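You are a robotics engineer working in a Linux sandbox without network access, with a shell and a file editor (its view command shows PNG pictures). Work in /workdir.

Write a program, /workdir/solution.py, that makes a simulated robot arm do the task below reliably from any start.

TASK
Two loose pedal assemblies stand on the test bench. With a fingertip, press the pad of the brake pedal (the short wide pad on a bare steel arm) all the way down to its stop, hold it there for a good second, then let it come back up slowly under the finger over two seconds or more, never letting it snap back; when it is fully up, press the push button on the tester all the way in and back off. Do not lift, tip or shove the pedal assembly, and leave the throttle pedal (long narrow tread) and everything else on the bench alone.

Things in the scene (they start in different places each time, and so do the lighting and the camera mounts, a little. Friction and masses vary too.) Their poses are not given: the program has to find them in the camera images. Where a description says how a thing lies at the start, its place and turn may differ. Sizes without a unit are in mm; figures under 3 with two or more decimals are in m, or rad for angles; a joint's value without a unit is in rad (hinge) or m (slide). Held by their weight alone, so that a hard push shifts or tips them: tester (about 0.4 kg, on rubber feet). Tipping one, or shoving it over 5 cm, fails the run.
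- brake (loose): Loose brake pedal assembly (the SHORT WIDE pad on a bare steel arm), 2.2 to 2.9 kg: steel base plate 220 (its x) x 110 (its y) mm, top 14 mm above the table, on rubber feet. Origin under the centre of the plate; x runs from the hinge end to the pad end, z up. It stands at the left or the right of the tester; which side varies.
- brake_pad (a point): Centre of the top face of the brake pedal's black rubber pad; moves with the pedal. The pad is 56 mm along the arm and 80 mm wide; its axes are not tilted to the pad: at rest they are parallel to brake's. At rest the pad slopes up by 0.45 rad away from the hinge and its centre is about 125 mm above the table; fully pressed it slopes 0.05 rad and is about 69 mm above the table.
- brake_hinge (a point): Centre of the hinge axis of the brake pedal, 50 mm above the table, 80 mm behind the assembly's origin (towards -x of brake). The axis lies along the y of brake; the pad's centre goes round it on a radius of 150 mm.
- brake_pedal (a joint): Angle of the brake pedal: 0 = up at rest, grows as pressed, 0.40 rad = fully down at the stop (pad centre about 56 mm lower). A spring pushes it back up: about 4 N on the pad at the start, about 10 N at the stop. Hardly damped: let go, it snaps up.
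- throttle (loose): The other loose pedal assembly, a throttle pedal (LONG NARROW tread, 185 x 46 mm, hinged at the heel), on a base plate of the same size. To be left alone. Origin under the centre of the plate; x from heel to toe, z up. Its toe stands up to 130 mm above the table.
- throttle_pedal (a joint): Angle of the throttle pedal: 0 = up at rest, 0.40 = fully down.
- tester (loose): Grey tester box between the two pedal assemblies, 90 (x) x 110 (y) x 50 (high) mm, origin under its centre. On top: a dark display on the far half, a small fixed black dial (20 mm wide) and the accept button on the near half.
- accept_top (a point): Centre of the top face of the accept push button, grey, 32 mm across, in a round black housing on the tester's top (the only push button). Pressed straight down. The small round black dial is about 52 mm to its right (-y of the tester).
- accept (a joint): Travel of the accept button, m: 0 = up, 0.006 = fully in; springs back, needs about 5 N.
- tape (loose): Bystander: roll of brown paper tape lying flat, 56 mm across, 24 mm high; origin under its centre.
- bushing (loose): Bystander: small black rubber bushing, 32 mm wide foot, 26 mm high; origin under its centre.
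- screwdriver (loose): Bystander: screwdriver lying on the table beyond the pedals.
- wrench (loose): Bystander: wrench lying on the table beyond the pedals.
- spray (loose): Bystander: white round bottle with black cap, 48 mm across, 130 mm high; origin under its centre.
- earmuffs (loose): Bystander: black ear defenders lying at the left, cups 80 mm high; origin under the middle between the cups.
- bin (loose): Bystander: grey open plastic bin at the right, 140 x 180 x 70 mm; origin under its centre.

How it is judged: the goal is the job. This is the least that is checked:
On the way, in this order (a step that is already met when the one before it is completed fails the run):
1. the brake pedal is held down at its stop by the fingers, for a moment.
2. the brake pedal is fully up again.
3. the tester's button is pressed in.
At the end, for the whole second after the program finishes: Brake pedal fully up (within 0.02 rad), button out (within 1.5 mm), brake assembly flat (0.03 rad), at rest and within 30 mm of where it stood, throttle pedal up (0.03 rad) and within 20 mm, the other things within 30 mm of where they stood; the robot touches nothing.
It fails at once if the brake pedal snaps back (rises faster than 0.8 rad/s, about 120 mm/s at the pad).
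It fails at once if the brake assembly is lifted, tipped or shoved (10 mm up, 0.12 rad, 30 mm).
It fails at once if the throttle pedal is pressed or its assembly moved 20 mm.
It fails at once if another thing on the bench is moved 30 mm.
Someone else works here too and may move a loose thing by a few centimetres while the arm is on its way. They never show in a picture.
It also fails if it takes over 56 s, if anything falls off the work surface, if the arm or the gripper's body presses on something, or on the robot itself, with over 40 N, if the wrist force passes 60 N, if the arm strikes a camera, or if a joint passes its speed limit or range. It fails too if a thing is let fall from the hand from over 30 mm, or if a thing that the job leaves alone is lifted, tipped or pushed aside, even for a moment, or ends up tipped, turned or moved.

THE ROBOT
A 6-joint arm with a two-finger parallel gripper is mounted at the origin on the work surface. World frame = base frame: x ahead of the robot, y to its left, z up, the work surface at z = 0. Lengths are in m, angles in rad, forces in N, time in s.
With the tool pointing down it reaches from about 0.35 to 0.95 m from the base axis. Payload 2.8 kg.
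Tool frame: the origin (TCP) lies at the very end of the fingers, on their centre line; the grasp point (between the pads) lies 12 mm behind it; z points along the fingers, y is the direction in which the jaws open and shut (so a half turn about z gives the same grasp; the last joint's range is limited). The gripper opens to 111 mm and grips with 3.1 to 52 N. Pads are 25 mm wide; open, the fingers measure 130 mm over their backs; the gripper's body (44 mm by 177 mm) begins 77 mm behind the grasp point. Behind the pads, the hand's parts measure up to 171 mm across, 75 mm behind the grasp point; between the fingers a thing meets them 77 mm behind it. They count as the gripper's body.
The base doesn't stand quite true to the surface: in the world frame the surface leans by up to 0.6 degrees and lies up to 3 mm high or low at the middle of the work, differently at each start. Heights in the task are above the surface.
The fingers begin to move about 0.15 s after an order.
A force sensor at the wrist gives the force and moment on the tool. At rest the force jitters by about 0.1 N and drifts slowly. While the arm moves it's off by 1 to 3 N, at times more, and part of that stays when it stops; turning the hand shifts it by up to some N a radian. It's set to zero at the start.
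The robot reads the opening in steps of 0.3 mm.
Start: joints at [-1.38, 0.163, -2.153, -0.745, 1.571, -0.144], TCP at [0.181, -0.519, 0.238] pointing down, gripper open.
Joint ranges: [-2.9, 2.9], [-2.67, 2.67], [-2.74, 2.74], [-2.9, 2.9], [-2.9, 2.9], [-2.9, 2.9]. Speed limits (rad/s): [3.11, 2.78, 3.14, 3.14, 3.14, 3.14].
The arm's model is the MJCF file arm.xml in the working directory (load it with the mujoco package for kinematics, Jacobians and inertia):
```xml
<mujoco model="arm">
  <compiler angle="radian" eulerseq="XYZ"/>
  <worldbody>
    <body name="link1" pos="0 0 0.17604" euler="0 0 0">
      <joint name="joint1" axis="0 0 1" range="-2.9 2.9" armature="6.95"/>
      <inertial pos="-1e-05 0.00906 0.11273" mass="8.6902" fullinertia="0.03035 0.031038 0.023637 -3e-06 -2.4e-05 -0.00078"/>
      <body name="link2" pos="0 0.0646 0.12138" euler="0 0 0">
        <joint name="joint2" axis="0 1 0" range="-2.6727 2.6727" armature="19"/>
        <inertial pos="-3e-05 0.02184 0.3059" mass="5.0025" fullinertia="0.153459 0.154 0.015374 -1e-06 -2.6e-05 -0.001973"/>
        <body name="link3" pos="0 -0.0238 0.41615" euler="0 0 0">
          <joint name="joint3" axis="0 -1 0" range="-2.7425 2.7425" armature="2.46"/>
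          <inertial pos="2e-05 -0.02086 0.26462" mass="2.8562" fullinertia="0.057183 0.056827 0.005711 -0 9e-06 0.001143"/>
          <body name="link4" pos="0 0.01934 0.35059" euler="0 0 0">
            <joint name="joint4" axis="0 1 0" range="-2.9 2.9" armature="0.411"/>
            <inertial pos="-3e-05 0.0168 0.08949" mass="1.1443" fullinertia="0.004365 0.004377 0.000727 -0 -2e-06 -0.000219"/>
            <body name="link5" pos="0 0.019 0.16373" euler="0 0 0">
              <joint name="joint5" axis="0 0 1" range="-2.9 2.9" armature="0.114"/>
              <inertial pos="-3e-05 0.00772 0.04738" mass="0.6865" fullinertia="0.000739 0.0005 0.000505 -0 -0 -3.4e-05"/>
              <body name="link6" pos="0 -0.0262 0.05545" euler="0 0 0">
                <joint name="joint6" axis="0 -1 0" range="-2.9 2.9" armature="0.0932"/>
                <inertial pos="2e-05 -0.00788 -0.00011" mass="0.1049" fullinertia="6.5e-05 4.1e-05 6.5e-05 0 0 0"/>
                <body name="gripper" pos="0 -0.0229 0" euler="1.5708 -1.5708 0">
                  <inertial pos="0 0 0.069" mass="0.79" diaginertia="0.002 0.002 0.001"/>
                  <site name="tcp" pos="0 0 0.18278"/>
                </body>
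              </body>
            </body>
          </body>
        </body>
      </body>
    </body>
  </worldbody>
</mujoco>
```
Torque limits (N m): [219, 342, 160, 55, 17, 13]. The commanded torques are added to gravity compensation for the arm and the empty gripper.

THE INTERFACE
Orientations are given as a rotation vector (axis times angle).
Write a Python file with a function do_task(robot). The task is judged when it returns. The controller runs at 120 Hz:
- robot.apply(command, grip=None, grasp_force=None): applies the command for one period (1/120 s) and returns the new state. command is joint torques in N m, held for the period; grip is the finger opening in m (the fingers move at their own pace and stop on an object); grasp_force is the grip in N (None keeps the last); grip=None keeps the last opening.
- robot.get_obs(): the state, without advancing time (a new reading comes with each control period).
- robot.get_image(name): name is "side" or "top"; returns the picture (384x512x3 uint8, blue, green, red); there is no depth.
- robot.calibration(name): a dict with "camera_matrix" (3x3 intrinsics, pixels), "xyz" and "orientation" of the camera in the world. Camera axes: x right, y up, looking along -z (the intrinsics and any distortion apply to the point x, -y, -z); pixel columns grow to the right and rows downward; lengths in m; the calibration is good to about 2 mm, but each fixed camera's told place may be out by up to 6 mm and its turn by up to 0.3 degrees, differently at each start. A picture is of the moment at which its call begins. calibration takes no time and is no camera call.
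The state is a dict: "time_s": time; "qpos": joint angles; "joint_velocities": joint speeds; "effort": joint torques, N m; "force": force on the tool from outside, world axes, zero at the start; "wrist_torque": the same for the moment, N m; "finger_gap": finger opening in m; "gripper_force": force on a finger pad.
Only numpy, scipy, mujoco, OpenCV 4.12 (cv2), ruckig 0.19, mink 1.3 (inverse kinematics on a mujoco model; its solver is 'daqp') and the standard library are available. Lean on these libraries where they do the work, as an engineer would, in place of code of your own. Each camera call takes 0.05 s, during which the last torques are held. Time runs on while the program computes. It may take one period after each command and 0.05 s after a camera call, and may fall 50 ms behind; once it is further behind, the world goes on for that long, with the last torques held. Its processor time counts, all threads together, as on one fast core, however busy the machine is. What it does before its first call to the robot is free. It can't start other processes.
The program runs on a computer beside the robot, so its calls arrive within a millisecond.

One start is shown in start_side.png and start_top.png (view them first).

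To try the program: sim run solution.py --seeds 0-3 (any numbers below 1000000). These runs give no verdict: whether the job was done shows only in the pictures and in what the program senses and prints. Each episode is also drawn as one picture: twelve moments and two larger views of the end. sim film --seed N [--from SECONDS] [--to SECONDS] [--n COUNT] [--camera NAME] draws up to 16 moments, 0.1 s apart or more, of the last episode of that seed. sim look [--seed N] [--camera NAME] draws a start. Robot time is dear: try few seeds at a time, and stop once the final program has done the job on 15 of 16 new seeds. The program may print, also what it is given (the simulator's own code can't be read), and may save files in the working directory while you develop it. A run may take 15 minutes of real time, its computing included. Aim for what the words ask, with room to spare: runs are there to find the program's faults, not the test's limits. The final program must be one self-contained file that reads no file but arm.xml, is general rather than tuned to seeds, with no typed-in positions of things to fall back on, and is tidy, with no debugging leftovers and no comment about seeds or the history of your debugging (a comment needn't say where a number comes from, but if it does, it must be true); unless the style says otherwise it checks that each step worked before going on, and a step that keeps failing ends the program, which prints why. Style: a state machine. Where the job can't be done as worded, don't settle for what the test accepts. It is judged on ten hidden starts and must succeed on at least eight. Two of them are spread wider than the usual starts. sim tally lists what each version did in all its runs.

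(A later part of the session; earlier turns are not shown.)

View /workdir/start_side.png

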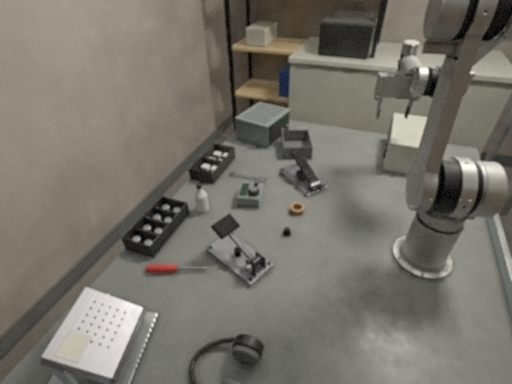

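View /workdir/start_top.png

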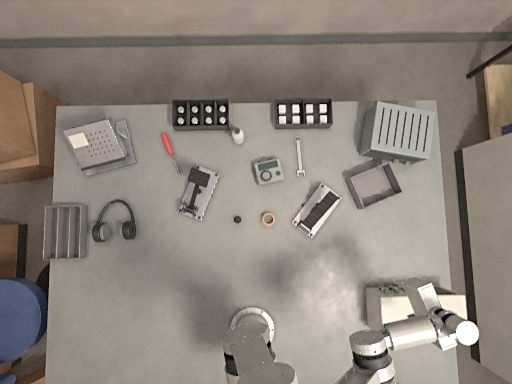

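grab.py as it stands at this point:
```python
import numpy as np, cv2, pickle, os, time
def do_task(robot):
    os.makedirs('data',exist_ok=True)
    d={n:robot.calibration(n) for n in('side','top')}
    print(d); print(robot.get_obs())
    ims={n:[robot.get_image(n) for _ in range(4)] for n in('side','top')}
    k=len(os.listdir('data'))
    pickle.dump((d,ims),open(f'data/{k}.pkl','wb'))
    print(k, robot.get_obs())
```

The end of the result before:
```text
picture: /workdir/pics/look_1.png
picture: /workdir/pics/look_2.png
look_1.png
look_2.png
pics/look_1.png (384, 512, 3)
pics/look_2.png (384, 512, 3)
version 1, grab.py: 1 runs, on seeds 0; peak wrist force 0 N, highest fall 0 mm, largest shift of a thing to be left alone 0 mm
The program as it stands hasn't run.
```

```bash
cd /workdir; sed -i '/print(d)/d; s/print(k, robot.get_obs())/print(k)/' grab.py; sim run grab.py --seeds 1-11 | grep -A1 printed | tr -d '\n'
cat > mont.py <<'E'
import pickle,cv2,numpy as np,sys
from scipy.spatial.transform import Rotation as R
def proj(c,P):
    p=(np.atleast_2d(P)-c['xyz'])@R.from_rotvec(c['orientation']).as_matrix()*[1,-1,-1]
    p=p@c['camera_matrix'].T
    return p[:,:2]/p[:,2:]
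for n in('top','side'):
    T=[]
    for k in range(12):
        d,ims=pickle.load(open(f'data/{k}.pkl','rb'))
        im=np.mean(ims[n],0).astype(np.uint8)
        if n=='top': print(k,[ (d[m]['xyz'].round(3),d[m]['camera_matrix'][0,0].round(1)) for m in d],np.std(ims[n],0).mean())
        u,v=proj(d[n],[0.6,0,0])[0].astype(int)
        T.append(cv2.resize(im[v-70:v+70,u-110:u+110],None,fx=2.5,fy=2.5,interpolation=cv2.INTER_CUBIC))
    cv2.imwrite(f'm_{n}.png',np.vstack([np.hstack(T[i:i+3]) for i in range(0,12,3)]))
E
python mont.py
```

View /workdir/m_top.png

View /workdir/m_side.png

```text
  printed:    1--  printed:    2--  printed:    4--  printed:    3--  printed:    5--  printed:    6--  printed:    8--  printed:    7--  printed:    9--  printed:    11--  printed:    100 [(array([0.261, 0.829, 0.84 ]), np.float64(310.9)), (array([ 0.478, -0.022,  1.236]), np.float64(287.9))] 1.4197708967785276
1 [(array([0.267, 0.849, 0.849]), np.float64(310.9)), (array([ 0.471, -0.004,  1.255]), np.float64(287.9))] 1.29893570726376
2 [(array([0.255, 0.846, 0.873]), np.float64(310.9)), (array([0.47 , 0.003, 1.259]), np.float64(287.9))] 1.4238615547121765
3 [(array([0.281, 0.822, 0.864]), np.float64(310.9)), (array([ 0.469, -0.016,  1.262]), np.float64(287.9))] 1.3677830531844908
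4 [(array([0.232, 0.855, 0.83 ]), np.float64(310.9)), (array([ 0.472, -0.008,  1.257]), np.float64(287.9))] 1.4478575043273965
5 [(array([0.244, 0.837, 0.859]), np.float64(310.9)), (array([ 0.471, -0.004,  1.245]), np.float64(287.9))] 1.4021835620685223
6 [(array([0.267, 0.833, 0.852]), np.float64(310.9)), (array([ 0.506, -0.021,  1.251]), np.float64(287.9))] 1.3270340822215776
7 [(array([0.279, 0.836, 0.871]), np.float64(310.9)), (array([0.497, 0.005, 1.251]), np.float64(287.9))] 1.4839624190089662
8 [(array([0.238, 0.823, 0.859]), np.float64(310.9)), (array([ 0.451, -0.024,  1.239]), np.float64(287.9))] 1.3967368505089413
9 [(array([0.28 , 0.853, 0.853]), np.float64(310.9)), (array([ 4.790e-01, -1.000e-03,  1.259e+00]), np.float64(287.9))] 1.425538776204132
10 [(array([0.264, 0.835, 0.868]), np.float64(310.9)), (array([ 0.462, -0.009,  1.262]), np.float64(287.9))] 1.4351935185680105
11 [(array([0.284, 0.849, 0.878]), np.float64(310.9)), (array([ 0.506, -0.019,  1.267]), np.float64(287.9))] 1.4255869905703822
```

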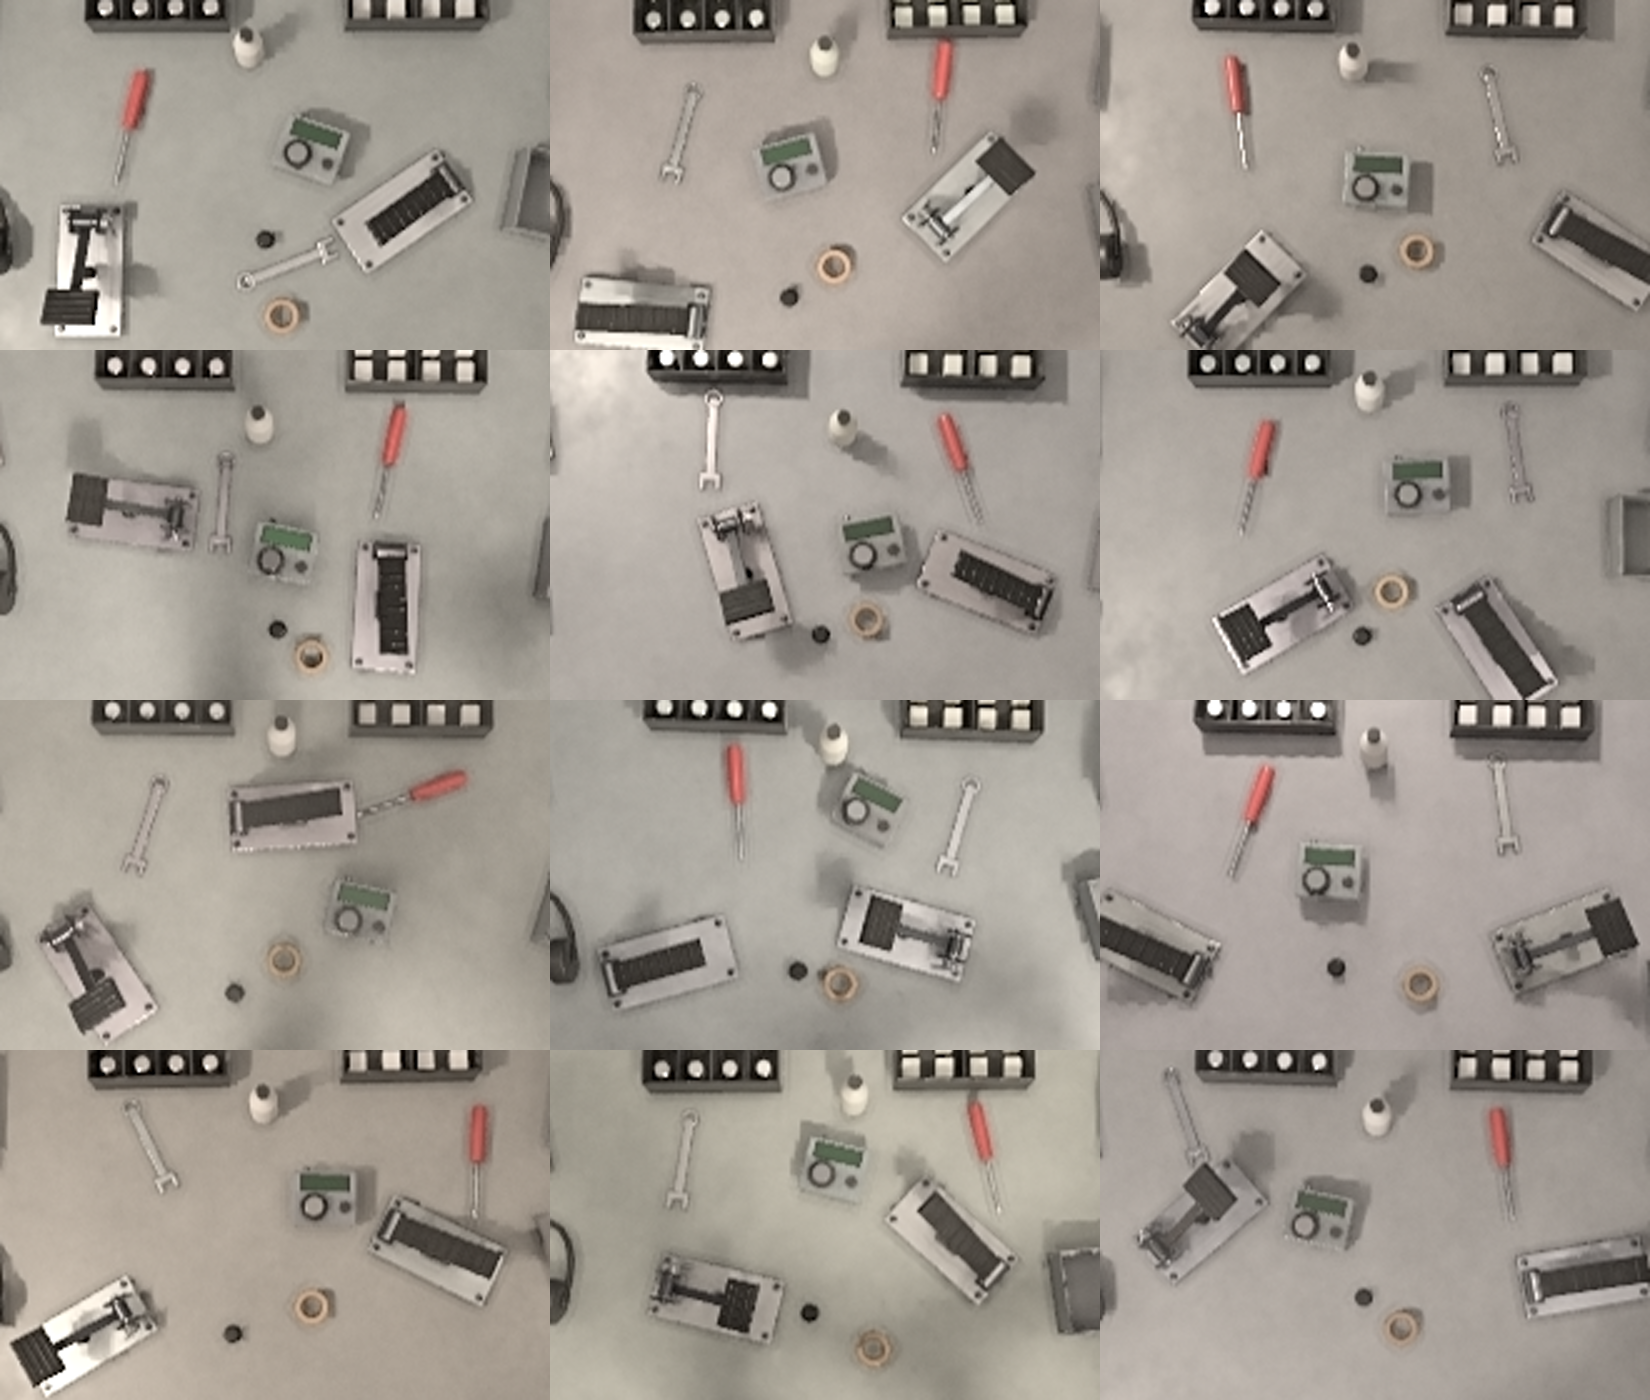

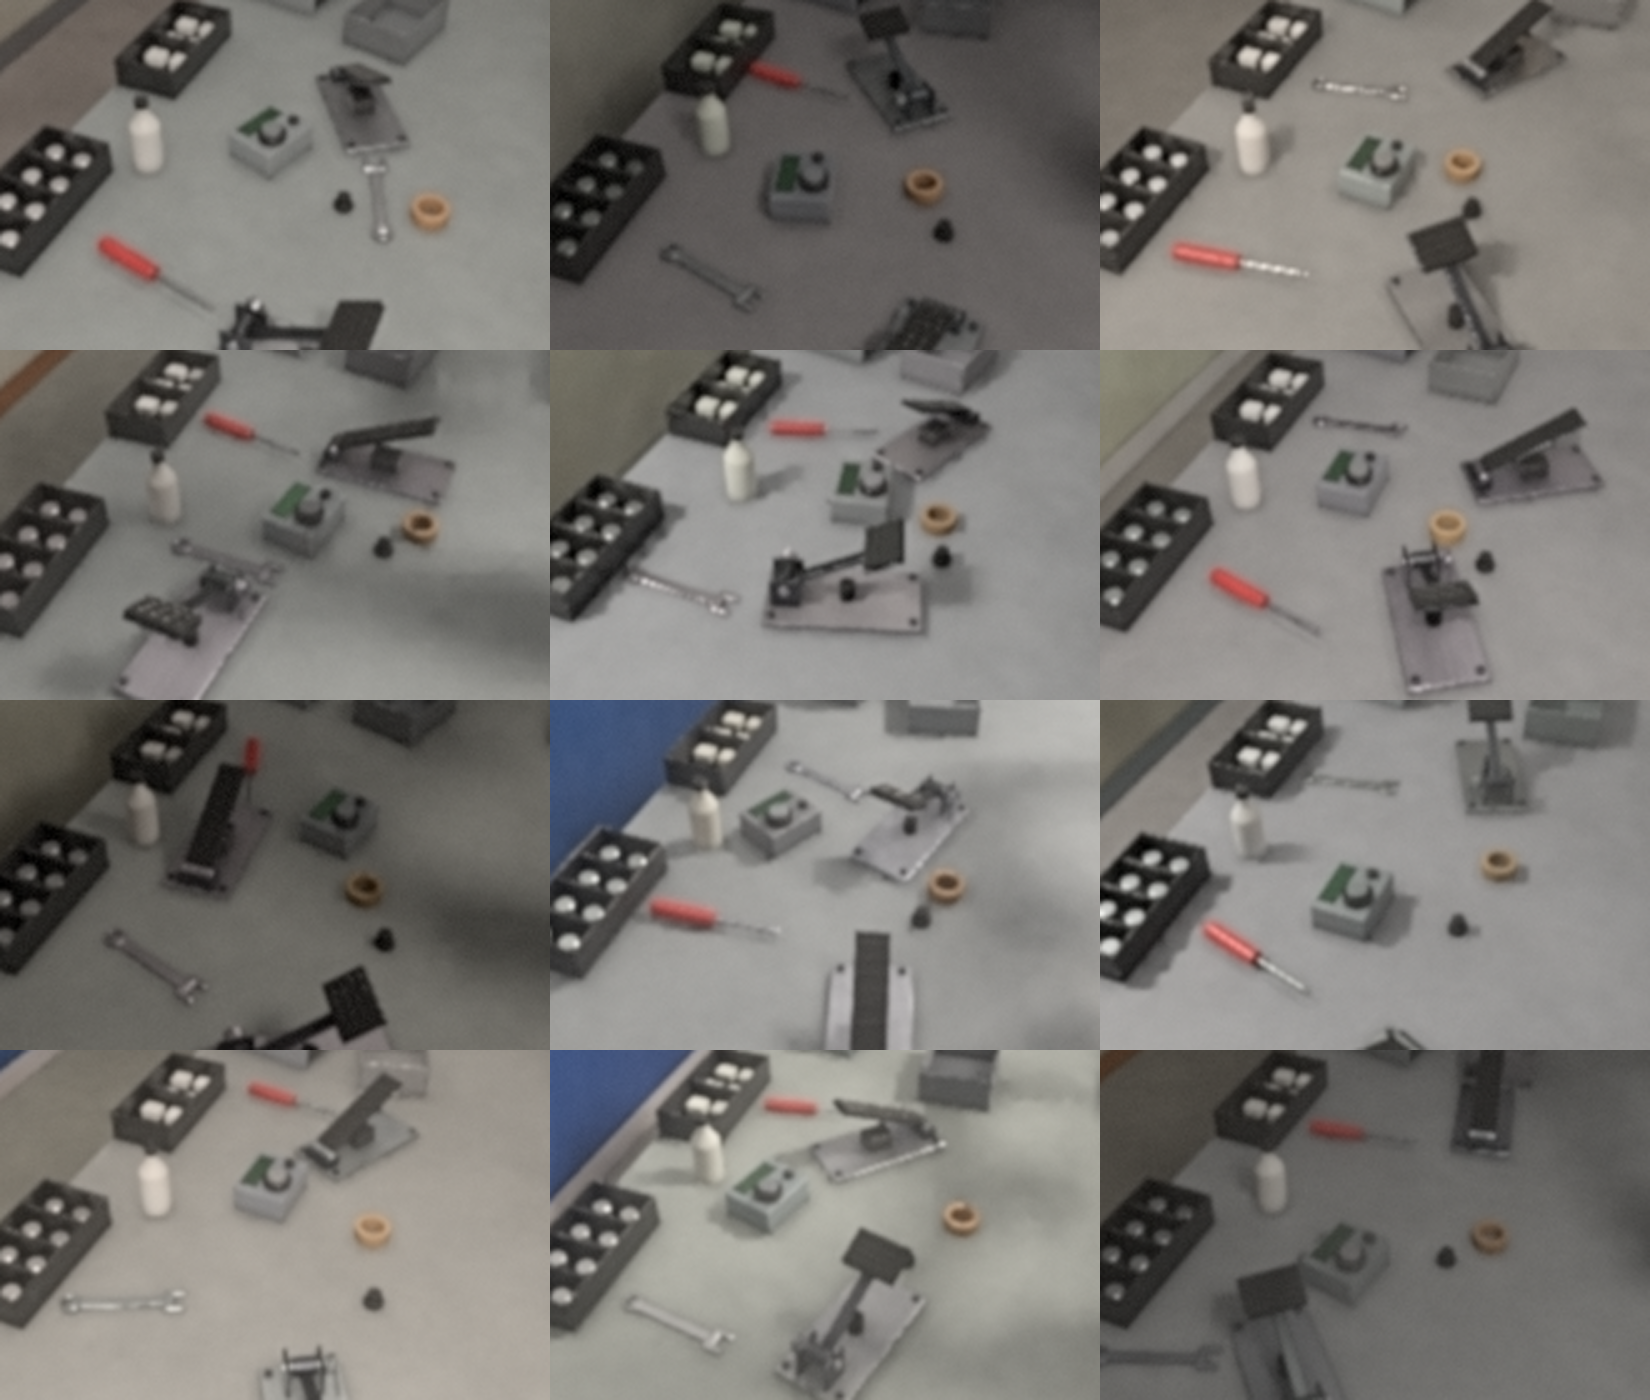

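```bash
cd /workdir; sim run grab.py --seeds 12 --film; ls -la pics; sim look --seed 1 --camera foo; python - <<'E'
import pickle,cv2,numpy as np
T=[]
for n,k,u,v in[('side',4,0,0),('side',5,0,0),('side',7,0,0),('side',9,0,0)]:
    pass
m=cv2.imread('m_side.png')
E
```

```text
seed 12: ran (1.7 s)
  peaks (forces smoothed over 0.04 s; joint_speed as a share of its limit): {'wrist_N': 0.03, 'joint_speed': 0.0}
  printed:
    12
1 run
total 520
drwxr-xr-x 2 agent agent   4096 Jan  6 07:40 .
drwxr-xr-x 4 agent agent   4096 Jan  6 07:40 ..
-rw-r--r-- 1 agent agent 262774 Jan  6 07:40 look_1.png
-rw-r--r-- 1 agent agent 255353 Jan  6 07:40 look_2.png
refused: cameras: side, top
```

```bash
cd /workdir; sim film --seed 12 --n 2; ls pics; python - <<'E'
import pickle,cv2,numpy as np
from scipy.spatial.transform import Rotation as R
# tester close-ups
rows=[]
for n in('top','side'):
  T=[]
  for k in [0,2,3,5,8,9,10,4]:
    d,ims=pickle.load(open(f'data/{k}.pkl','rb'))
    im=np.mean(ims[n],0).astype(np.float32)
    g=cv2.GaussianBlur((im[...,1]-(im[...,0]+im[...,2])/2)/(im[...,1]+10),(0,0),2)
    g[:100]=0;g[280:]=0;g[:,:170]=0;g[:,350:]=0
    v,u=np.unravel_index(g.argmax(),g.shape)
    if n=='top':v+=4
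    else:u+=4;v+=3
    c=im[v-22:v+22,u-22:u+22]; c=np.clip(c*150/np.median(c),0,255).astype(np.uint8)
    T.append(cv2.resize(c,None,fx=9,fy=9,interpolation=cv2.INTER_CUBIC))
  rows+= [np.hstack(T[:4]),np.hstack(T[4:])]
cv2.imwrite('m.png',np.vstack(rows))
E
```

View /workdir/m.png

```text
picture: /workdir/pics/part_0_12.png
look_1.png
look_2.png
part_0_12.png
```

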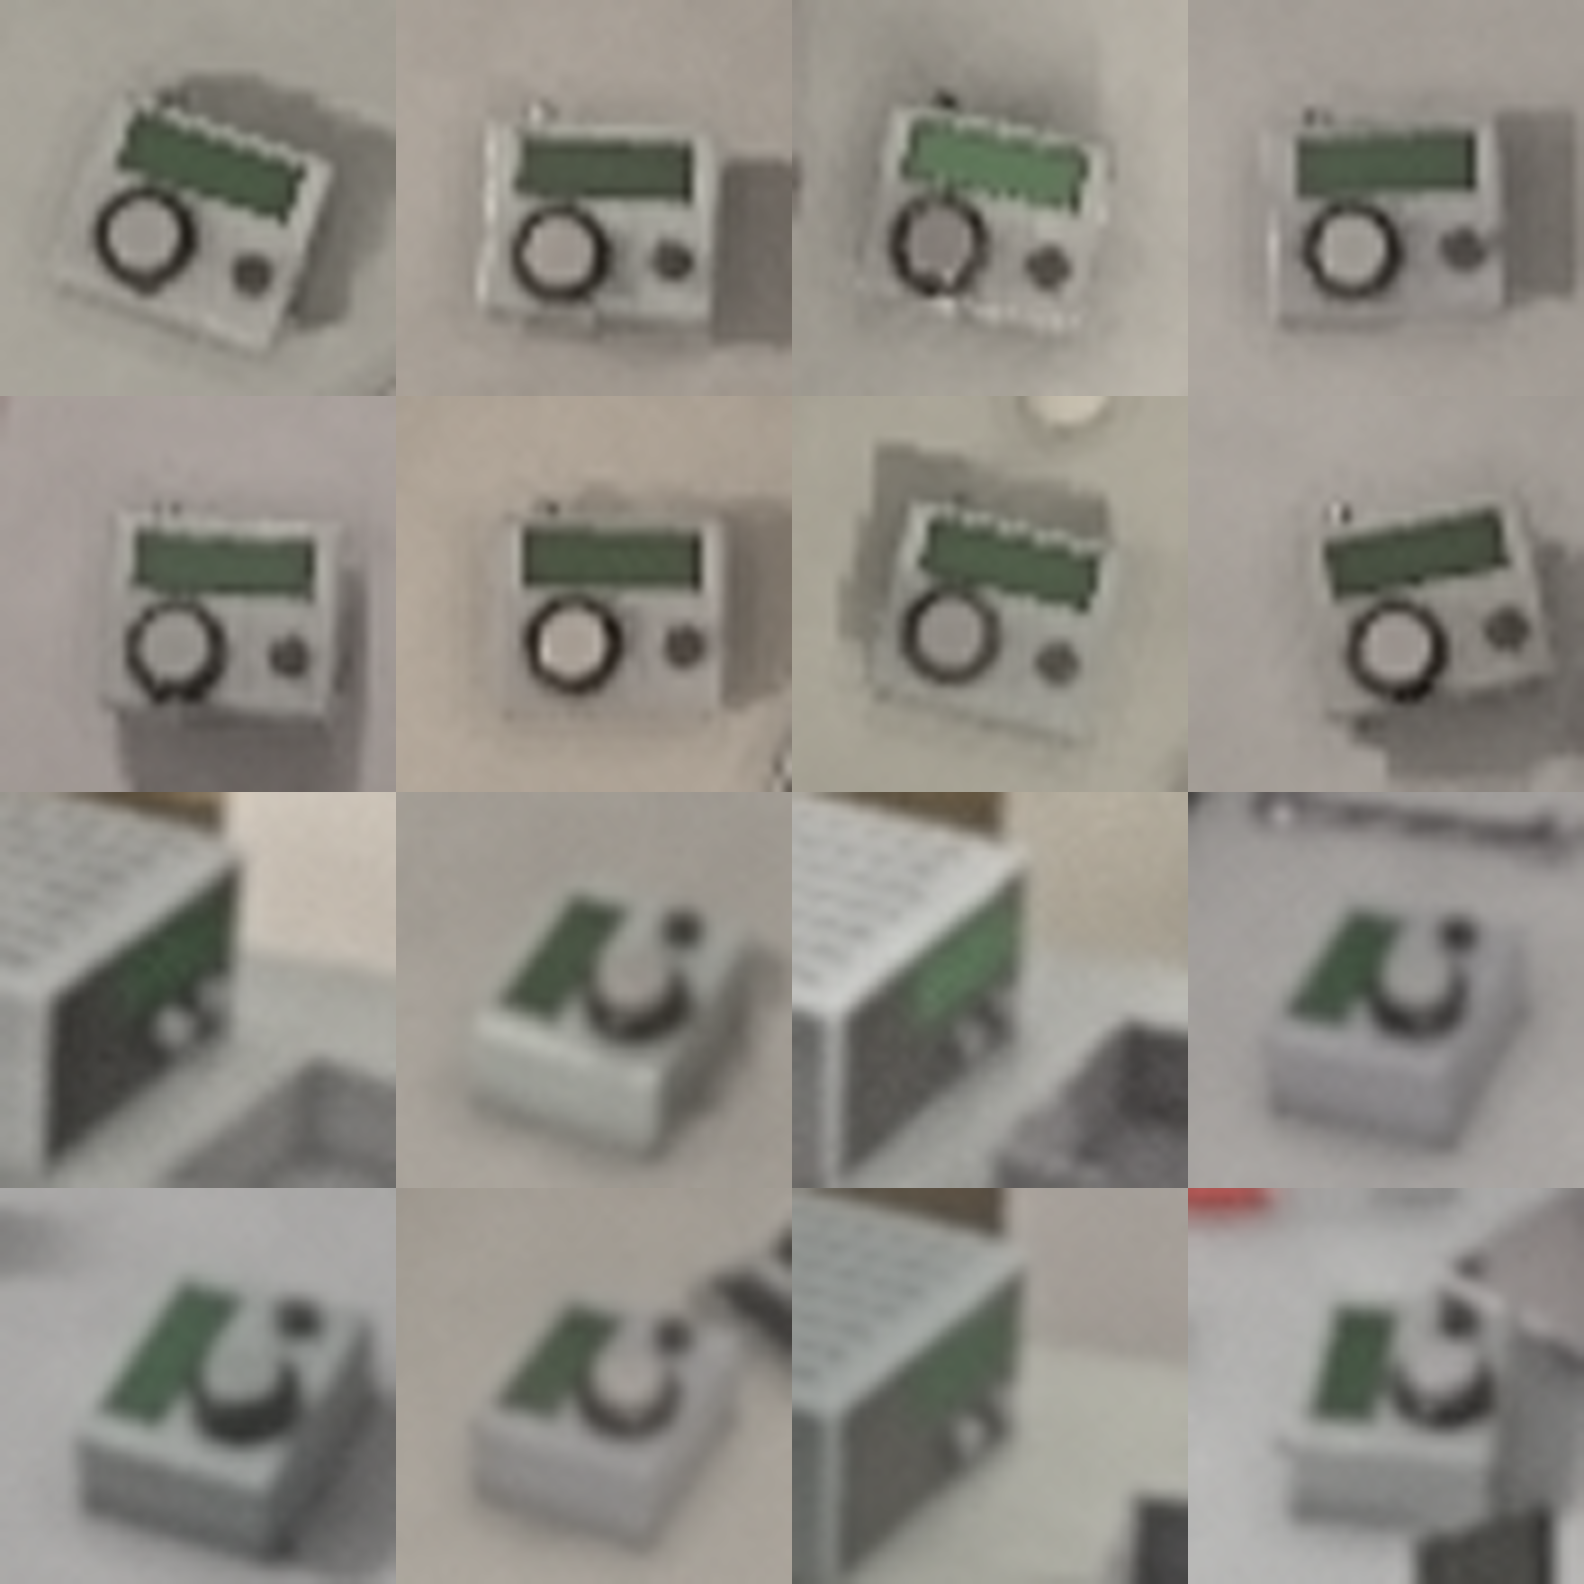

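```bash
cd /workdir; cat > dev0.py <<'E'
import pickle,cv2,numpy as np,sys
from scipy.spatial.transform import Rotation as R
def proj(c,P):
    p=(np.atleast_2d(P)-c['xyz'])@R.from_rotvec(c['orientation']).as_matrix()*[1,-1,-1]
    p=p@c['camera_matrix'].T
    return p[:,:2]/p[:,2:]
T=[]
for n,k,P in[('side',4,(.57,.15)),('side',5,(.52,.15)),('side',2,(.45,.22)),('side',10,(.48,.17)),('top',4,(.57,.15)),('top',5,(.52,.15)),('top',1,(.65,-.25)),('top',10,(.48,.17))]:
    d,ims=pickle.load(open(f'data/{k}.pkl','rb'))
    im=np.mean(ims[n],0).astype(np.float32)
    u,v=proj(d[n],[*P,0.04])[0].astype(int)
    c=im[v-42:v+42,u-42:u+42]; c=np.clip(255*(c/np.median(c)*.55)**.7,0,255).astype(np.uint8)
    T.append(cv2.resize(c,None,fx=6,fy=6,interpolation=cv2.INTER_CUBIC))
cv2.imwrite('m.png',np.vstack([np.hstack(T[:4]),np.hstack(T[4:])]))
E
python dev0.py
```

View /workdir/m.png

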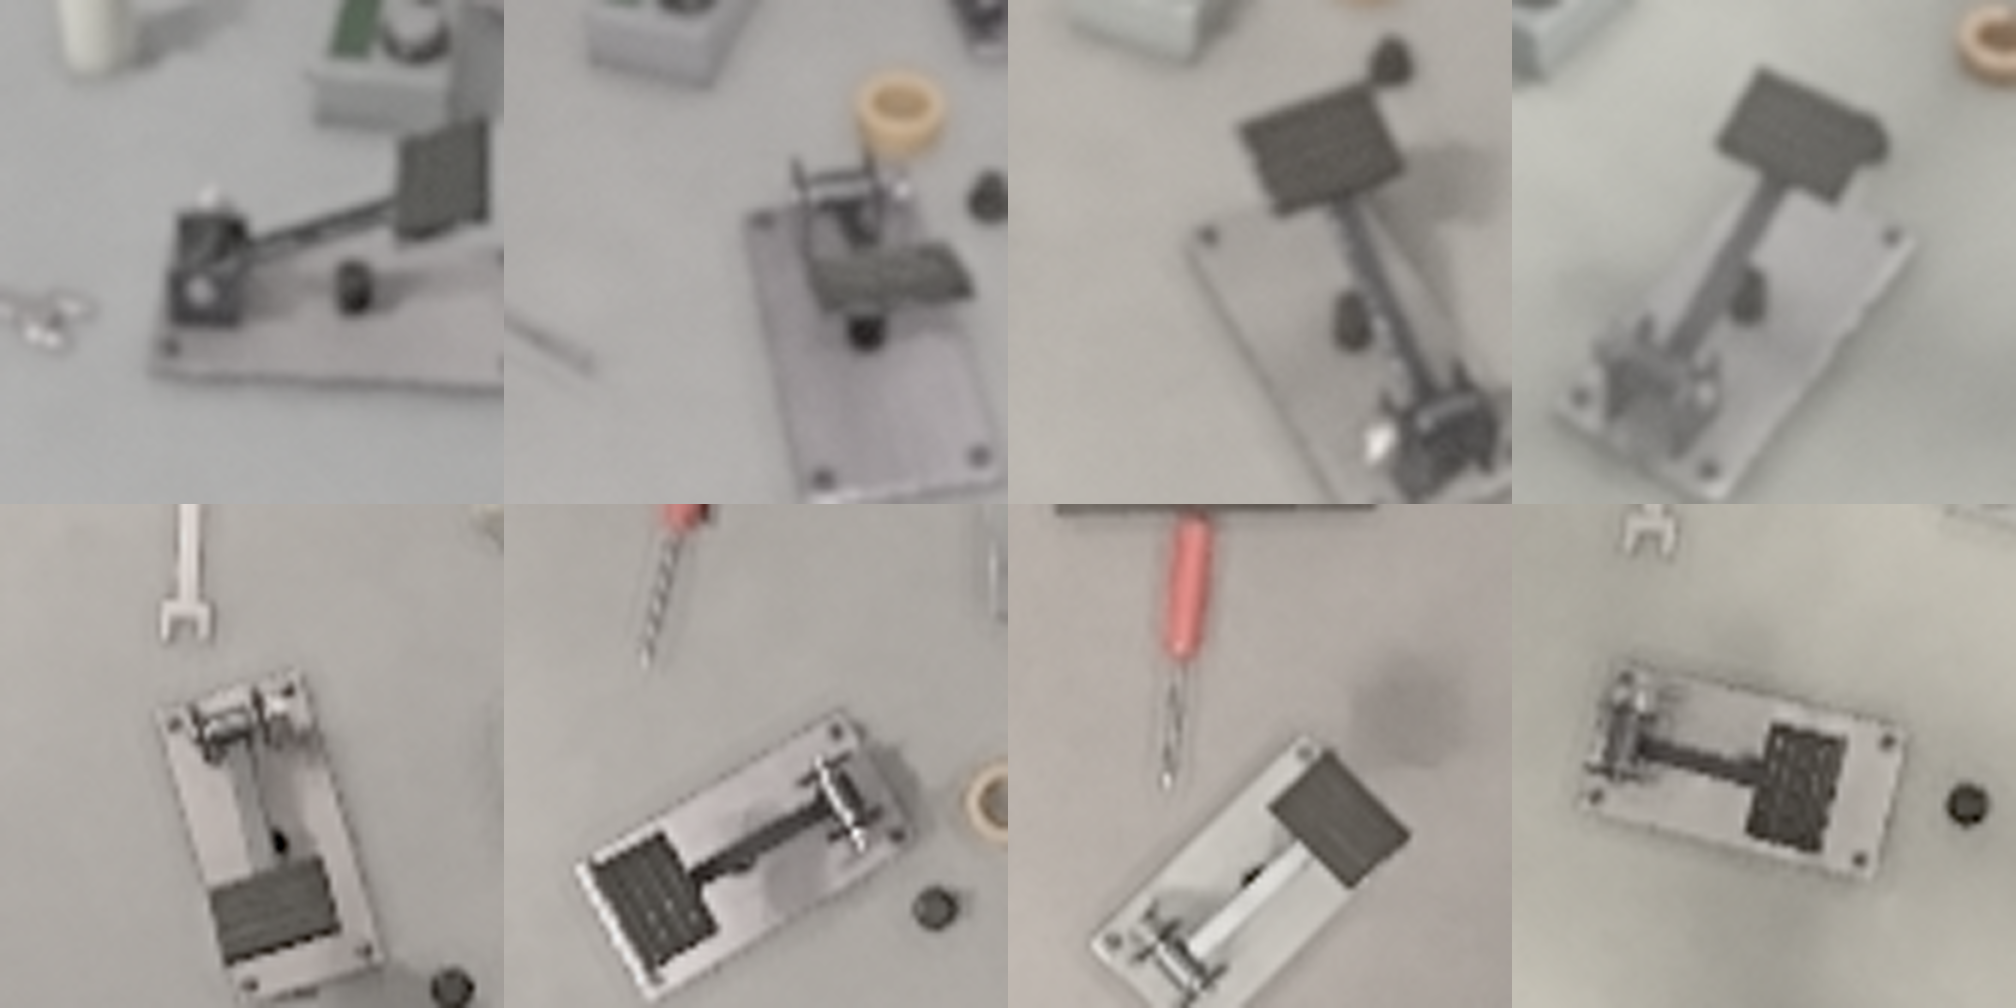

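```bash
cd /workdir; cat > vis.py <<'E'
import cv2, numpy as np
from scipy.optimize import least_squares
from scipy.spatial.transform import Rotation
cv2.setNumThreads(1)

HINGE = np.array([-0.080, 0.0, 0.050])
PAD = HINGE + [np.sqrt(0.150**2 - 0.075**2), 0.0, 0.075]
PAD_SLOPE = 0.45
G=dict(bx=.097,by=.042,br=.0055,sx=.015,sr=.010,sz=.045,aw=.010,pt=.010,hx=.02,hy=.028,hz=.065,
  ax=-.017,ay=.018,hr=.023,hh=.060,az=.068,dx=.023,dl=.014,dw=.041,kx=-.017,kz=.058)

def rot_z(a):
    c,s=np.cos(a),np.sin(a); return np.array([[c,-s,0],[s,c,0],[0,0,1.]])
def rot_y(a):
    c,s=np.cos(a),np.sin(a); return np.array([[c,0,s],[0,1,0],[-s,0,c]])
def place(p,pose): return p@rot_z(pose[2]).T+[pose[0],pose[1],0]
def box(x,y,z): return np.array([(a,b,c) for a in x for b in y for c in z],float)
def cyl(x,y,r,z):
    a=np.linspace(0,2*np.pi,12,endpoint=False)
    return np.array([(x+r*np.cos(t),y+r*np.sin(t),h) for t in a for h in z])
def on_pad(p): return p@rot_y(-PAD_SLOPE).T+PAD
def brake_parts(g):
    return [('edge',box((-.11,.11),(-.055,.055),(.004,.014))),('plate',box((-.11,.11),(-.055,.055),(.014,))),
     *[('bolt',cyl(sx*g['bx'],sy*g['by'],g['br'],(.016,))) for sx in(-1,1) for sy in(-1,1)],
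     ('stop',cyl(g['sx'],0,g['sr'],(.014,g['sz']))),
     ('bracket',box((-.08-g['hx'],-.08+g['hx']),(-g['hy'],g['hy']),(.014,g['hz']))),
     ('arm',on_pad(box((-.135,0),(-g['aw'],g['aw']),(-.016,-.008)))),
     ('pad',on_pad(box((-.028,.028),(-.04,.04),(-g['pt'],0))))]
def tester_parts(g):
    return [('side',box((-.045,.045),(-.055,.055),(.003,.05))),('lid',box((-.045,.045),(-.055,.055),(.05,))),
     ('display',box((g['dx']-g['dl'],g['dx']+g['dl']),(-g['dw'],g['dw']),(.051,))),
     ('dial',cyl(g['kx'],g['ay']-.052,.010,(.05,g['kz']))),
     ('housing',cyl(g['ax'],g['ay'],g['hr'],(.05,g['hh']))),
     ('stem',cyl(g['ax'],g['ay'],.016,(g['hh'],g['az']))),
     ('button',cyl(g['ax'],g['ay'],.016,(g['az'],)))]

class View:
    def __init__(s,cal,ims,blur):
        s.K=cal['camera_matrix']; s.pos=cal['xyz']; s.R=Rotation.from_rotvec(cal['orientation']).as_matrix()*[1,-1,-1]
        s.img=np.log(np.mean(ims,0,dtype=np.float32)+8); s.grey=s.img.mean(2); s.blur=blur
    def project(s,P):
        p=(P-s.pos)@s.R@s.K.T
        return p[...,:2]/p[...,2:]
    def back(s,uv,z):
        r=np.c_[uv,np.ones(len(uv))]@np.linalg.inv(s.K).T@s.R.T
        return s.pos+r*((z-s.pos[2])/r[:,2:])
def depth_inside(view,pts,px):
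    h=cv2.convexHull(view.project(pts).astype(np.float32))[:,0]
    e=np.roll(h,-1,0)-h
    n=np.c_[-e[:,1],e[:,0]]/np.maximum(np.hypot(*e.T),1e-9)[:,None]
    return (n@px.T-(n*h).sum(1)[:,None]).min(0)
def pixels(view,parts,pose,margin=3):
    m=np.zeros(view.grey.shape,np.uint8)
    for _,p in parts: cv2.fillConvexPoly(m,cv2.convexHull(view.project(place(p,pose)).round().astype(np.int32)),1)
    m=cv2.dilate(m,np.ones((2*margin+1,)*2,np.uint8))
    v,u=np.nonzero(m); return u,v
def shade(view,parts,pose,px,obs):
    names=['table']+list(dict.fromkeys(n for n,_ in parts))
    W=np.zeros((len(names),len(px)),np.float32); W[0]=1
    for n,p in parts:
        a=.5+.5*np.tanh(depth_inside(view,place(p,pose),px)/view.blur)
        W*=1-a; W[names.index(n)]+=a
    mean=obs.mean(0)
    c=np.linalg.solve(W@W.T+.05*np.eye(len(W)),W@(obs-mean))+mean
    return W.T@c-obs,dict(zip(names,c))
def fit(view,parts,pose,n=12):
    u,v=pixels(view,parts,pose); px=np.c_[u,v].astype(np.float32); obs=np.exp(view.img[v,u]); obs=obs/np.median(obs)
    sc=np.array([.001,.001,.01])
    f=lambda d:shade(view,parts,pose+(d-100)*sc,px,obs)[0].ravel()
    r=least_squares(f,np.full(3,100.),diff_step=2e-3,loss='soft_l1',f_scale=.1,max_nfev=n,xtol=5e-4,ftol=1e-4)
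    pose=pose+(r.x-100)*sc
    res,c=shade(view,parts,pose,px,obs)
    return pose,1-(res**2).sum()/((obs-obs.mean(0))**2).sum(),c
def sample(img,uv):
    return cv2.remap(img,uv.astype(np.float32),None,cv2.INTER_LINEAR,borderMode=cv2.BORDER_REPLICATE)
def search(view,img,seeds,anchor,pairs,count):
    v,u=np.nonzero(seeds); P=view.back(np.c_[u,v],anchor[2])
    r=np.hypot(P[:,0],P[:,1]); P=P[(r>.28)&(r<1.0)&(P[:,0]>.15)&(abs(P[:,1])<.7)]
    yaws=np.radians(np.arange(0,360,10)); S=[]
    for a in yaws:
        m=lambda pts:sample(img,view.project(P[:,None]+(pts-anchor)@rot_z(a).T)).mean(1)
        c=np.array([m(l)-m(d) for d,l in pairs]); S.append(c.min(0)+c.mean(0)*.5)
    S=np.array(S); out=[]
    for _ in range(count):
        i,j=np.unravel_index(S.argmax(),S.shape)
        out.append((np.r_[(P[j]-rot_z(yaws[i])@anchor)[:2],yaws[i]],S[i,j]))
        S[np.ix_(np.cos(yaws-yaws[i])>.5,np.linalg.norm(P-P[j],axis=1)<.04)]=-9
    return out
def ring(x,y,r,z): return cyl(x,y,r,(z,))
def brake_candidates(view):
    Y=(-.032,-.022,.022,.032); X=(-.018,0,.018)
    pairs=[(on_pad(box((s*.02,),Y,(0,))),on_pad(box((s*.037,),Y,(0,)))) for s in(-1,1)]+[(on_pad(box(X,(s*.032,),(0,))),on_pad(box(X,(s*.048,),(0,)))) for s in(-1,1)]
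    g=cv2.GaussianBlur(view.grey,(0,0),.7)
    seeds=cv2.dilate(g,np.ones((5,5)))<cv2.blur(g,(51,51))-.1
    return search(view,g,seeds,PAD,pairs,6)
def tester_candidates(view,g=G):
    b=np.array([g['ax'],g['ay'],g['az']])
    green=view.img[...,1]-(view.img[...,0]+view.img[...,2])/2
    gr=cv2.GaussianBlur(view.grey,(0,0),.6)
    rim=ring(*b[:2],.020,g['hh'])
    pairs=[(rim[i:i+3],ring(*b[:2],.007,b[2])) for i in(0,3,6,9)]
    pairs+=[(box((g['dx'],),(s*.01,s*.03),(.05,)),box((-.01,-.02),(-.015,),(.05,))) for s in(-1,1)]
    pairs+=[(ring(g['kx'],g['ay']-.052,.004,g['kz']),ring(g['kx'],g['ay']-.052,.016,.05))]
    seeds=cv2.dilate((cv2.blur(green,(5,5))-cv2.blur(green,(51,51))>.08).astype(np.uint8),np.ones((25,25)))
    return search(view,gr,seeds,b,pairs,3)
E
cat > t1.py <<'E'
from vis import *
import pickle,time,glob
np.set_printoptions(precision=3,suppress=True,linewidth=200)
out={}
for k in range(len(glob.glob('data/*'))):
    d,ims=pickle.load(open(f'data/{k}.pkl','rb'))
    top=View(d['top'],ims['top'],.6); side=View(d['side'],ims['side'],1.1)
    for name,cf,parts in(('b',brake_candidates,brake_parts(G)),('t',tester_candidates,tester_parts(G))):
        t=time.time(); C=cf(top); t1=time.time()-t
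        L=[]
        for p,s in C:
            q,e,c=fit(top,parts,p); q2,e2,c2=fit(side,parts,q)
            L.append((e+e2,q,q2)); 
            if k<4:print('   ',name,p,round(s,2),q,round(e,2),q2-q,round(e2,2),{n:round(float(v.mean()),2) for n,v in c.items()})
        L.sort(key=lambda x:-x[0]); out[k,name]=L[0][1:]
        print(k,name,L[0][1],L[0][2]-L[0][1],np.array([l[0] for l in L]),round(t1,2),round(time.time()-t,2))
pickle.dump(out,open('poses.pkl','wb'))
E
OMP_NUM_THREADS=1 python t1.py
```

```text
    b [0.442 0.312 3.142] 1.86 [0.442 0.314 3.127] 0.59 [-0.007  0.     0.005] 0.81 {'table': 1.02, 'edge': 0.02, 'plate': 1.3, 'bolt': 0.63, 'stop': 1.06, 'bracket': 0.58, 'arm': 0.47, 'pad': 0.42}
    b [0.343 0.321 6.109] 1.72 [0.338 0.318 6.225] 0.48 [-0.004  0.    -0.02 ] 0.59 {'table': 0.95, 'edge': 0.59, 'plate': 1.02, 'bolt': 1.11, 'stop': 1.6, 'bracket': 1.04, 'arm': 1.08, 'pad': 0.36}
    b [0.407 0.344 4.712] 1.15 [0.409 0.352 4.666] 0.21 [-0.023  0.024  0.251] 0.49 {'table': 1.0, 'edge': 0.59, 'plate': 0.95, 'bolt': 0.55, 'stop': 1.33, 'bracket': 1.07, 'arm': 0.8, 'pad': 0.5}
    b [0.39  0.243 1.222] 1.15 [0.389 0.252 1.234] 0.26 [0.001 0.031 0.162] 0.54 {'table': 1.02, 'edge': 1.1, 'plate': 0.95, 'bolt': 0.68, 'stop': 0.95, 'bracket': 1.03, 'arm': 1.13, 'pad': 0.55}
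    b [ 0.882 -0.269  1.222] 0.84 [ 0.915 -0.271  1.519] 0.13 [0.007 0.011 0.009] 0.21 {'table': 1.14, 'edge': 0.47, 'plate': 0.88, 'bolt': 0.27, 'stop': 1.24, 'bracket': 0.82, 'arm': 1.25, 'pad': 0.74}
    b [0.512 0.38  2.269] 0.83 [0.502 0.373 1.91 ] 0.35 [-0.006  0.015 -0.18 ] 0.39 {'table': 1.0, 'edge': 0.9, 'plate': 1.0, 'bolt': 1.09, 'stop': 1.14, 'bracket': 0.65, 'arm': 0.86, 'pad': 0.5}
0 b [0.442 0.314 3.127] [-0.007  0.     0.005] [1.401 1.067 0.803 0.748 0.704 0.347] 0.24 0.74
    t [ 0.645 -0.06   5.934] 0.83 [ 0.644 -0.058  5.952] 0.69 [-0.009  0.004  0.01 ] 0.92 {'table': 0.96, 'side': 1.04, 'lid': 1.08, 'display': 0.56, 'dial': 0.56, 'housing': 0.26, 'stem': 0.84, 'button': 1.07}
    t [ 0.657 -0.089  0.349] 0.29 [ 0.653 -0.087 -0.017] 0.29 [ 0.006  0.021 -0.305] 0.38 {'table': 1.08, 'side': 0.97, 'lid': 0.86, 'display': 0.8, 'dial': 0.8, 'housing': 0.83, 'stem': 0.21, 'button': 1.03}
    t [ 0.621 -0.057  4.887] 0.25 [ 0.639 -0.06   5.76 ] 0.52 [-0.005  0.006  0.202] 0.92 {'table': 1.01, 'side': 0.95, 'lid': 0.95, 'display': 0.64, 'dial': 0.78, 'housing': 0.28, 'stem': 0.74, 'button': 1.01}
0 t [ 0.644 -0.058  5.952] [-0.009  0.004  0.01 ] [1.605 1.433 0.677] 0.35 0.48
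    b [ 0.567 -0.244  5.411] 1.26 [ 0.563 -0.244  5.459] 0.78 [ 0.003 -0.004 -0.022] 0.71 {'table': 0.98, 'edge': 0.78, 'plate': 1.15, 'bolt': 0.6, 'stop': 0.08, 'bracket': 0.81, 'arm': 1.28, 'pad': 0.44}
    b [0.833 0.236 0.698] 0.96 [0.823 0.231 0.676] 0.24 [ 0.035 -0.013  0.236] 0.34 {'table': 0.82, 'edge': 1.14, 'plate': 0.91, 'bolt': 0.89, 'stop': 1.01, 'bracket': 1.09, 'arm': 0.85, 'pad': 0.43}
    b [ 0.649 -0.279  3.142] 0.79 [ 0.649 -0.285  3.123] 0.5 [0.001 0.007 0.187] 0.41 {'table': 1.03, 'edge': 1.14, 'plate': 1.03, 'bolt': 1.16, 'stop': 0.33, 'bracket': 1.03, 'arm': 0.84, 'pad': 0.53}
    b [ 0.873 -0.261  1.222] 0.71 [ 0.904 -0.262  1.517] 0.13 [0.009 0.008 0.078] 0.21 {'table': 1.19, 'edge': 0.53, 'plate': 0.92, 'bolt': 0.41, 'stop': 1.79, 'bracket': 0.84, 'arm': 1.29, 'pad': 0.82}
    b [0.827 0.174 5.236] 0.69 [0.838 0.171 5.274] 0.24 [ 0.018 -0.003  0.143] 0.36 {'table': 0.95, 'edge': 1.08, 'plate': 0.89, 'bolt': 0.98, 'stop': 0.62, 'bracket': 1.07, 'arm': 0.74, 'pad': 0.51}
    b [ 0.628 -0.326  2.094] 0.67 [ 0.634 -0.321  2.323] 0.67 [-0.022 -0.014 -0.307] 0.42 {'table': 1.07, 'edge': 1.25, 'plate': 1.07, 'bolt': 1.17, 'stop': 0.47, 'bracket': 0.9, 'arm': 0.86, 'pad': 0.45}
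1 b [ 0.563 -0.244  5.459] [ 0.003 -0.004 -0.022] [1.498 1.086 0.911 0.595 0.581 0.339] 0.21 0.68
    t [0.616 0.062 0.175] 0.69 [0.616 0.064 0.258] 0.62 [ 0.002 -0.007 -0.002] 0.73 {'table': 0.96, 'side': 1.01, 'lid': 1.06, 'display': 0.62, 'dial': 0.64, 'housing': 0.38, 'stem': 0.83, 'button': 1.17}
    t [0.646 0.045 0.873] 0.27 [0.639 0.045 0.477] 0.34 [-0.021  0.012 -0.224] 0.74 {'table': 1.07, 'side': 0.92, 'lid': 0.85, 'display': 0.78, 'dial': 0.77, 'housing': 0.86, 'stem': 0.62, 'button': 0.9}
    t [ 0.706 -0.674  2.443] 0.22 [ 0.714 -0.663  2.957] 0.39 [0.008 0.001 0.363] 0.53 {'table': 1.0, 'side': 0.89, 'lid': 1.04, 'display': 0.58, 'dial': 1.14, 'housing': 1.16, 'stem': 1.2, 'button': 1.09}
1 t [0.616 0.064 0.258] [ 0.002 -0.007 -0.002] [1.354 1.084 0.919] 0.4 0.54
    b [0.465 0.157 2.443] 1.45 [0.465 0.159 2.426] 0.54 [-0.008 -0.011 -0.286] 0.39 {'table': 0.95, 'edge': 0.81, 'plate': 1.02, 'bolt': 1.11, 'stop': 1.18, 'bracket': 1.05, 'arm': 1.07, 'pad': 0.46}
    b [0.388 0.225 5.585] 1.38 [0.388 0.227 5.535] 0.61 [-0.001  0.008 -0.015] 0.68 {'table': 1.02, 'edge': 0.46, 'plate': 1.17, 'bolt': 0.54, 'stop': -0.13, 'bracket': 0.66, 'arm': 0.45, 'pad': 0.47}
    b [0.887 0.234 0.524] 1.1 [0.881 0.235 0.417] 0.16 [-0.     0.016  0.032] 0.17 {'table': 0.97, 'edge': 1.42, 'plate': 0.76, 'bolt': 1.03, 'stop': 3.78, 'bracket': 1.33, 'arm': 0.69, 'pad': 0.59}
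    b [0.983 0.268 3.316] 1.09 [0.972 0.267 3.209] 0.14 [-0.017  0.011 -0.051] 0.34 {'table': 0.9, 'edge': 0.45, 'plate': 0.78, 'bolt': 0.78, 'stop': 0.81, 'bracket': 1.11, 'arm': 1.07, 'pad': 0.48}
    b [0.888 0.289 5.061] 1.03 [0.902 0.267 4.96 ] 0.26 [-0.001 -0.016 -0.231] 0.27 {'table': 1.03, 'edge': 1.08, 'plate': 0.68, 'bolt': 0.62, 'stop': 0.34, 'bracket': 1.19, 'arm': 0.46, 'pad': 0.48}
    b [ 0.884 -0.212  1.222] 0.98 [ 0.897 -0.21   1.383] 0.15 [-0.001  0.007  0.129] 0.27 {'table': 1.02, 'edge': 1.25, 'plate': 0.84, 'bolt': 1.12, 'stop': 1.75, 'bracket': 0.65, 'arm': 0.95, 'pad': 0.64}
2 b [0.388 0.227 5.535] [-0.001  0.008 -0.015] [1.283 0.928 0.529 0.475 0.413 0.335] 0.21 0.69
    t [ 0.592 -0.001  0.   ] 0.76 [ 0.594 -0.    -0.033] 0.69 [0.    0.008 0.   ] 0.66 {'table': 0.99, 'side': 0.82, 'lid': 1.11, 'display': 0.58, 'dial': 0.56, 'housing': 0.27, 'stem': 0.84, 'button': 1.09}
    t [ 0.578 -0.04   4.887] 0.28 [ 0.586 -0.038  5.179] 0.2 [ 0.013 -0.003 -0.527] 0.55 {'table': 1.05, 'side': 0.87, 'lid': 0.88, 'display': 0.86, 'dial': 1.11, 'housing': 0.69, 'stem': 0.69, 'button': 1.04}
    t [ 0.582 -0.01   1.222] 0.28 [ 0.586 -0.003  1.319] 0.23 [-0.005  0.01   0.205] 0.59 {'table': 1.0, 'side': 1.29, 'lid': 0.91, 'display': 0.76, 'dial': 0.48, 'housing': 0.78, 'stem': 0.73, 'button': 0.94}
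2 t [ 0.594 -0.    -0.033] [0.    0.008 0.   ] [1.357 0.82  0.751] 0.18 0.31
    b [0.618 0.25  1.396] 1.05 [0.623 0.25  1.451] 0.8 [-0.002  0.006  0.005] 0.73 {'table': 1.1, 'edge': 0.38, 'plate': 1.11, 'bolt': 0.41, 'stop': 0.65, 'bracket': 0.62, 'arm': 0.67, 'pad': 0.51}
    b [0.599 0.337 5.411] 0.81 [0.601 0.338 5.384] 0.49 [-0.007  0.012 -0.156] 0.57 {'table': 0.96, 'edge': 1.05, 'plate': 0.95, 'bolt': 0.76, 'stop': 0.29, 'bracket': 1.07, 'arm': 0.87, 'pad': 0.49}
    b [0.88  0.176 5.061] 0.76 [0.901 0.192 4.708] 0.23 [ 0.007  0.019 -0.044] 0.15 {'table': 1.32, 'edge': 0.5, 'plate': 0.86, 'bolt': 0.76, 'stop': 0.63, 'bracket': 0.84, 'arm': 0.72, 'pad': 0.75}
    b [0.879 0.287 5.061] 0.75 [0.891 0.269 5.029] 0.24 [-0.001 -0.013 -0.26 ] 0.3 {'table': 1.04, 'edge': 1.07, 'plate': 0.75, 'bolt': 1.17, 'stop': 0.36, 'bracket': 1.27, 'arm': 0.62, 'pad': 0.56}
    b [0.875 0.233 5.061] 0.75 [0.904 0.215 4.678] 0.31 [ 0.009  0.002 -0.054] 0.18 {'table': 1.44, 'edge': 0.54, 'plate': 0.81, 'bolt': 0.87, 'stop': 0.06, 'bracket': 0.94, 'arm': 0.99, 'pad': 0.74}
    b [ 0.463 -0.213  2.269] 0.65 [ 0.476 -0.235  1.872] 0.38 [0.033 0.004 0.178] 0.5 {'table': 0.99, 'edge': 0.59, 'plate': 1.0, 'bolt': 1.2, 'stop': 0.99, 'bracket': 0.95, 'arm': 1.0, 'pad': 0.41}
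3 b [0.623 0.25  1.451] [-0.002  0.006  0.005] [1.529 1.058 0.877 0.541 0.484 0.377] 0.23 0.73
    t [ 0.551 -0.014  6.109] 0.52 [ 0.553 -0.013  6.099] 0.69 [0.002 0.007 0.033] 0.72 {'table': 1.05, 'side': 0.91, 'lid': 1.06, 'display': 0.72, 'dial': 0.59, 'housing': 0.32, 'stem': 0.89, 'button': 0.92}
    t [ 0.738 -0.611  3.142] 0.24 [ 0.723 -0.607  3.004] 0.3 [ 0.008  0.002 -0.401] 0.4 {'table': 0.94, 'side': 0.83, 'lid': 0.91, 'display': 0.55, 'dial': 1.08, 'housing': 1.04, 'stem': 0.99, 'button': 1.01}
    t [ 0.768 -0.649  6.109] 0.23 [ 0.772 -0.65   6.035] 0.13 [ 0.012 -0.02  -0.755] 0.5 {'table': 0.82, 'side': 0.97, 'lid': 1.0, 'display': 0.88, 'dial': 0.77, 'housing': 0.9, 'stem': 0.48, 'button': 1.02}
3 t [ 0.553 -0.013  6.099] [0.002 0.007 0.033] [1.416 0.7   0.624] 0.39 0.52
4 b [0.516 0.139 3.456] [-0.003  0.008  0.013] [1.281 0.911 0.519 0.409 0.287 0.184] 0.24 0.7
4 t [ 0.568 -0.074  0.219] [-0.001  0.003 -0.001] [1.065 0.669 0.608] 0.29 0.4
5 b [0.453 0.161 2.085] [-0.     0.004 -0.004] [1.414 1.223 1.051 0.959 0.596 0.559] 0.23 0.73
5 t [ 0.666 -0.069  0.029] [-0.     0.005 -0.002] [1.631 0.814 0.69 ] 0.36 0.48
6 b [0.432 0.306 3.745] [0.003 0.006 0.014] [1.411 1.122 0.93  0.876 0.86  0.84 ] 0.23 0.74
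6 t [ 0.54  -0.139  6.097] [0.002 0.004 0.006] [1.458 0.992 0.935] 0.18 0.31
7 b [ 0.508 -0.137  1.318] [-0.009 -0.001 -0.009] [1.445 0.963 0.733 0.523 0.314 0.187] 0.26 0.71
7 t [ 0.717 -0.069  5.828] [-0.003  0.001  0.011] [1.375 1.112 1.011] 0.2 0.32
8 b [ 0.497 -0.318  5.098] [0.001 0.009 0.025] [1.616 0.986 0.446 0.442 0.365 0.358] 0.31 0.76
8 t [0.601 0.079 6.244] [0.002 0.004 0.023] [1.245 0.857 0.826] 0.34 0.48
9 b [0.423 0.333 2.079] [-0.007  0.01   0.003] [1.573 1.164 0.989 0.945 0.545 0.503] 0.19 0.68
9 t [ 0.647 -0.08  -0.034] [-0.01   0.017  0.014] [1.375 0.912 0.5  ] 0.27 0.39
10 b [0.475 0.192 4.472] [ 0.008  0.007 -0.007] [1.624 1.094 1.034 0.969 0.534 0.514] 0.23 0.67
10 t [ 0.695 -0.013  6.033] [0.012 0.003 0.017] [1.344 0.954 0.921] 0.21 0.35
11 b [0.606 0.305 5.457] [-0.003  0.013 -0.008] [1.266 0.779 0.598 0.438 0.395 0.354] 0.22 0.7
11 t [0.604 0.097 5.797] [0.005 0.013 0.31 ] [1.377 1.249 0.932] 0.17 0.28
12 b [0.567 0.344 1.307] [-0.003  0.005  0.006] [1.387 0.849 0.792 0.634 0.568 0.477] 0.24 0.73
12 t [ 0.574 -0.069  5.808] [ 0.004 -0.001 -0.   ] [1.112 1.001 0.99 ] 0.37 0.47
```

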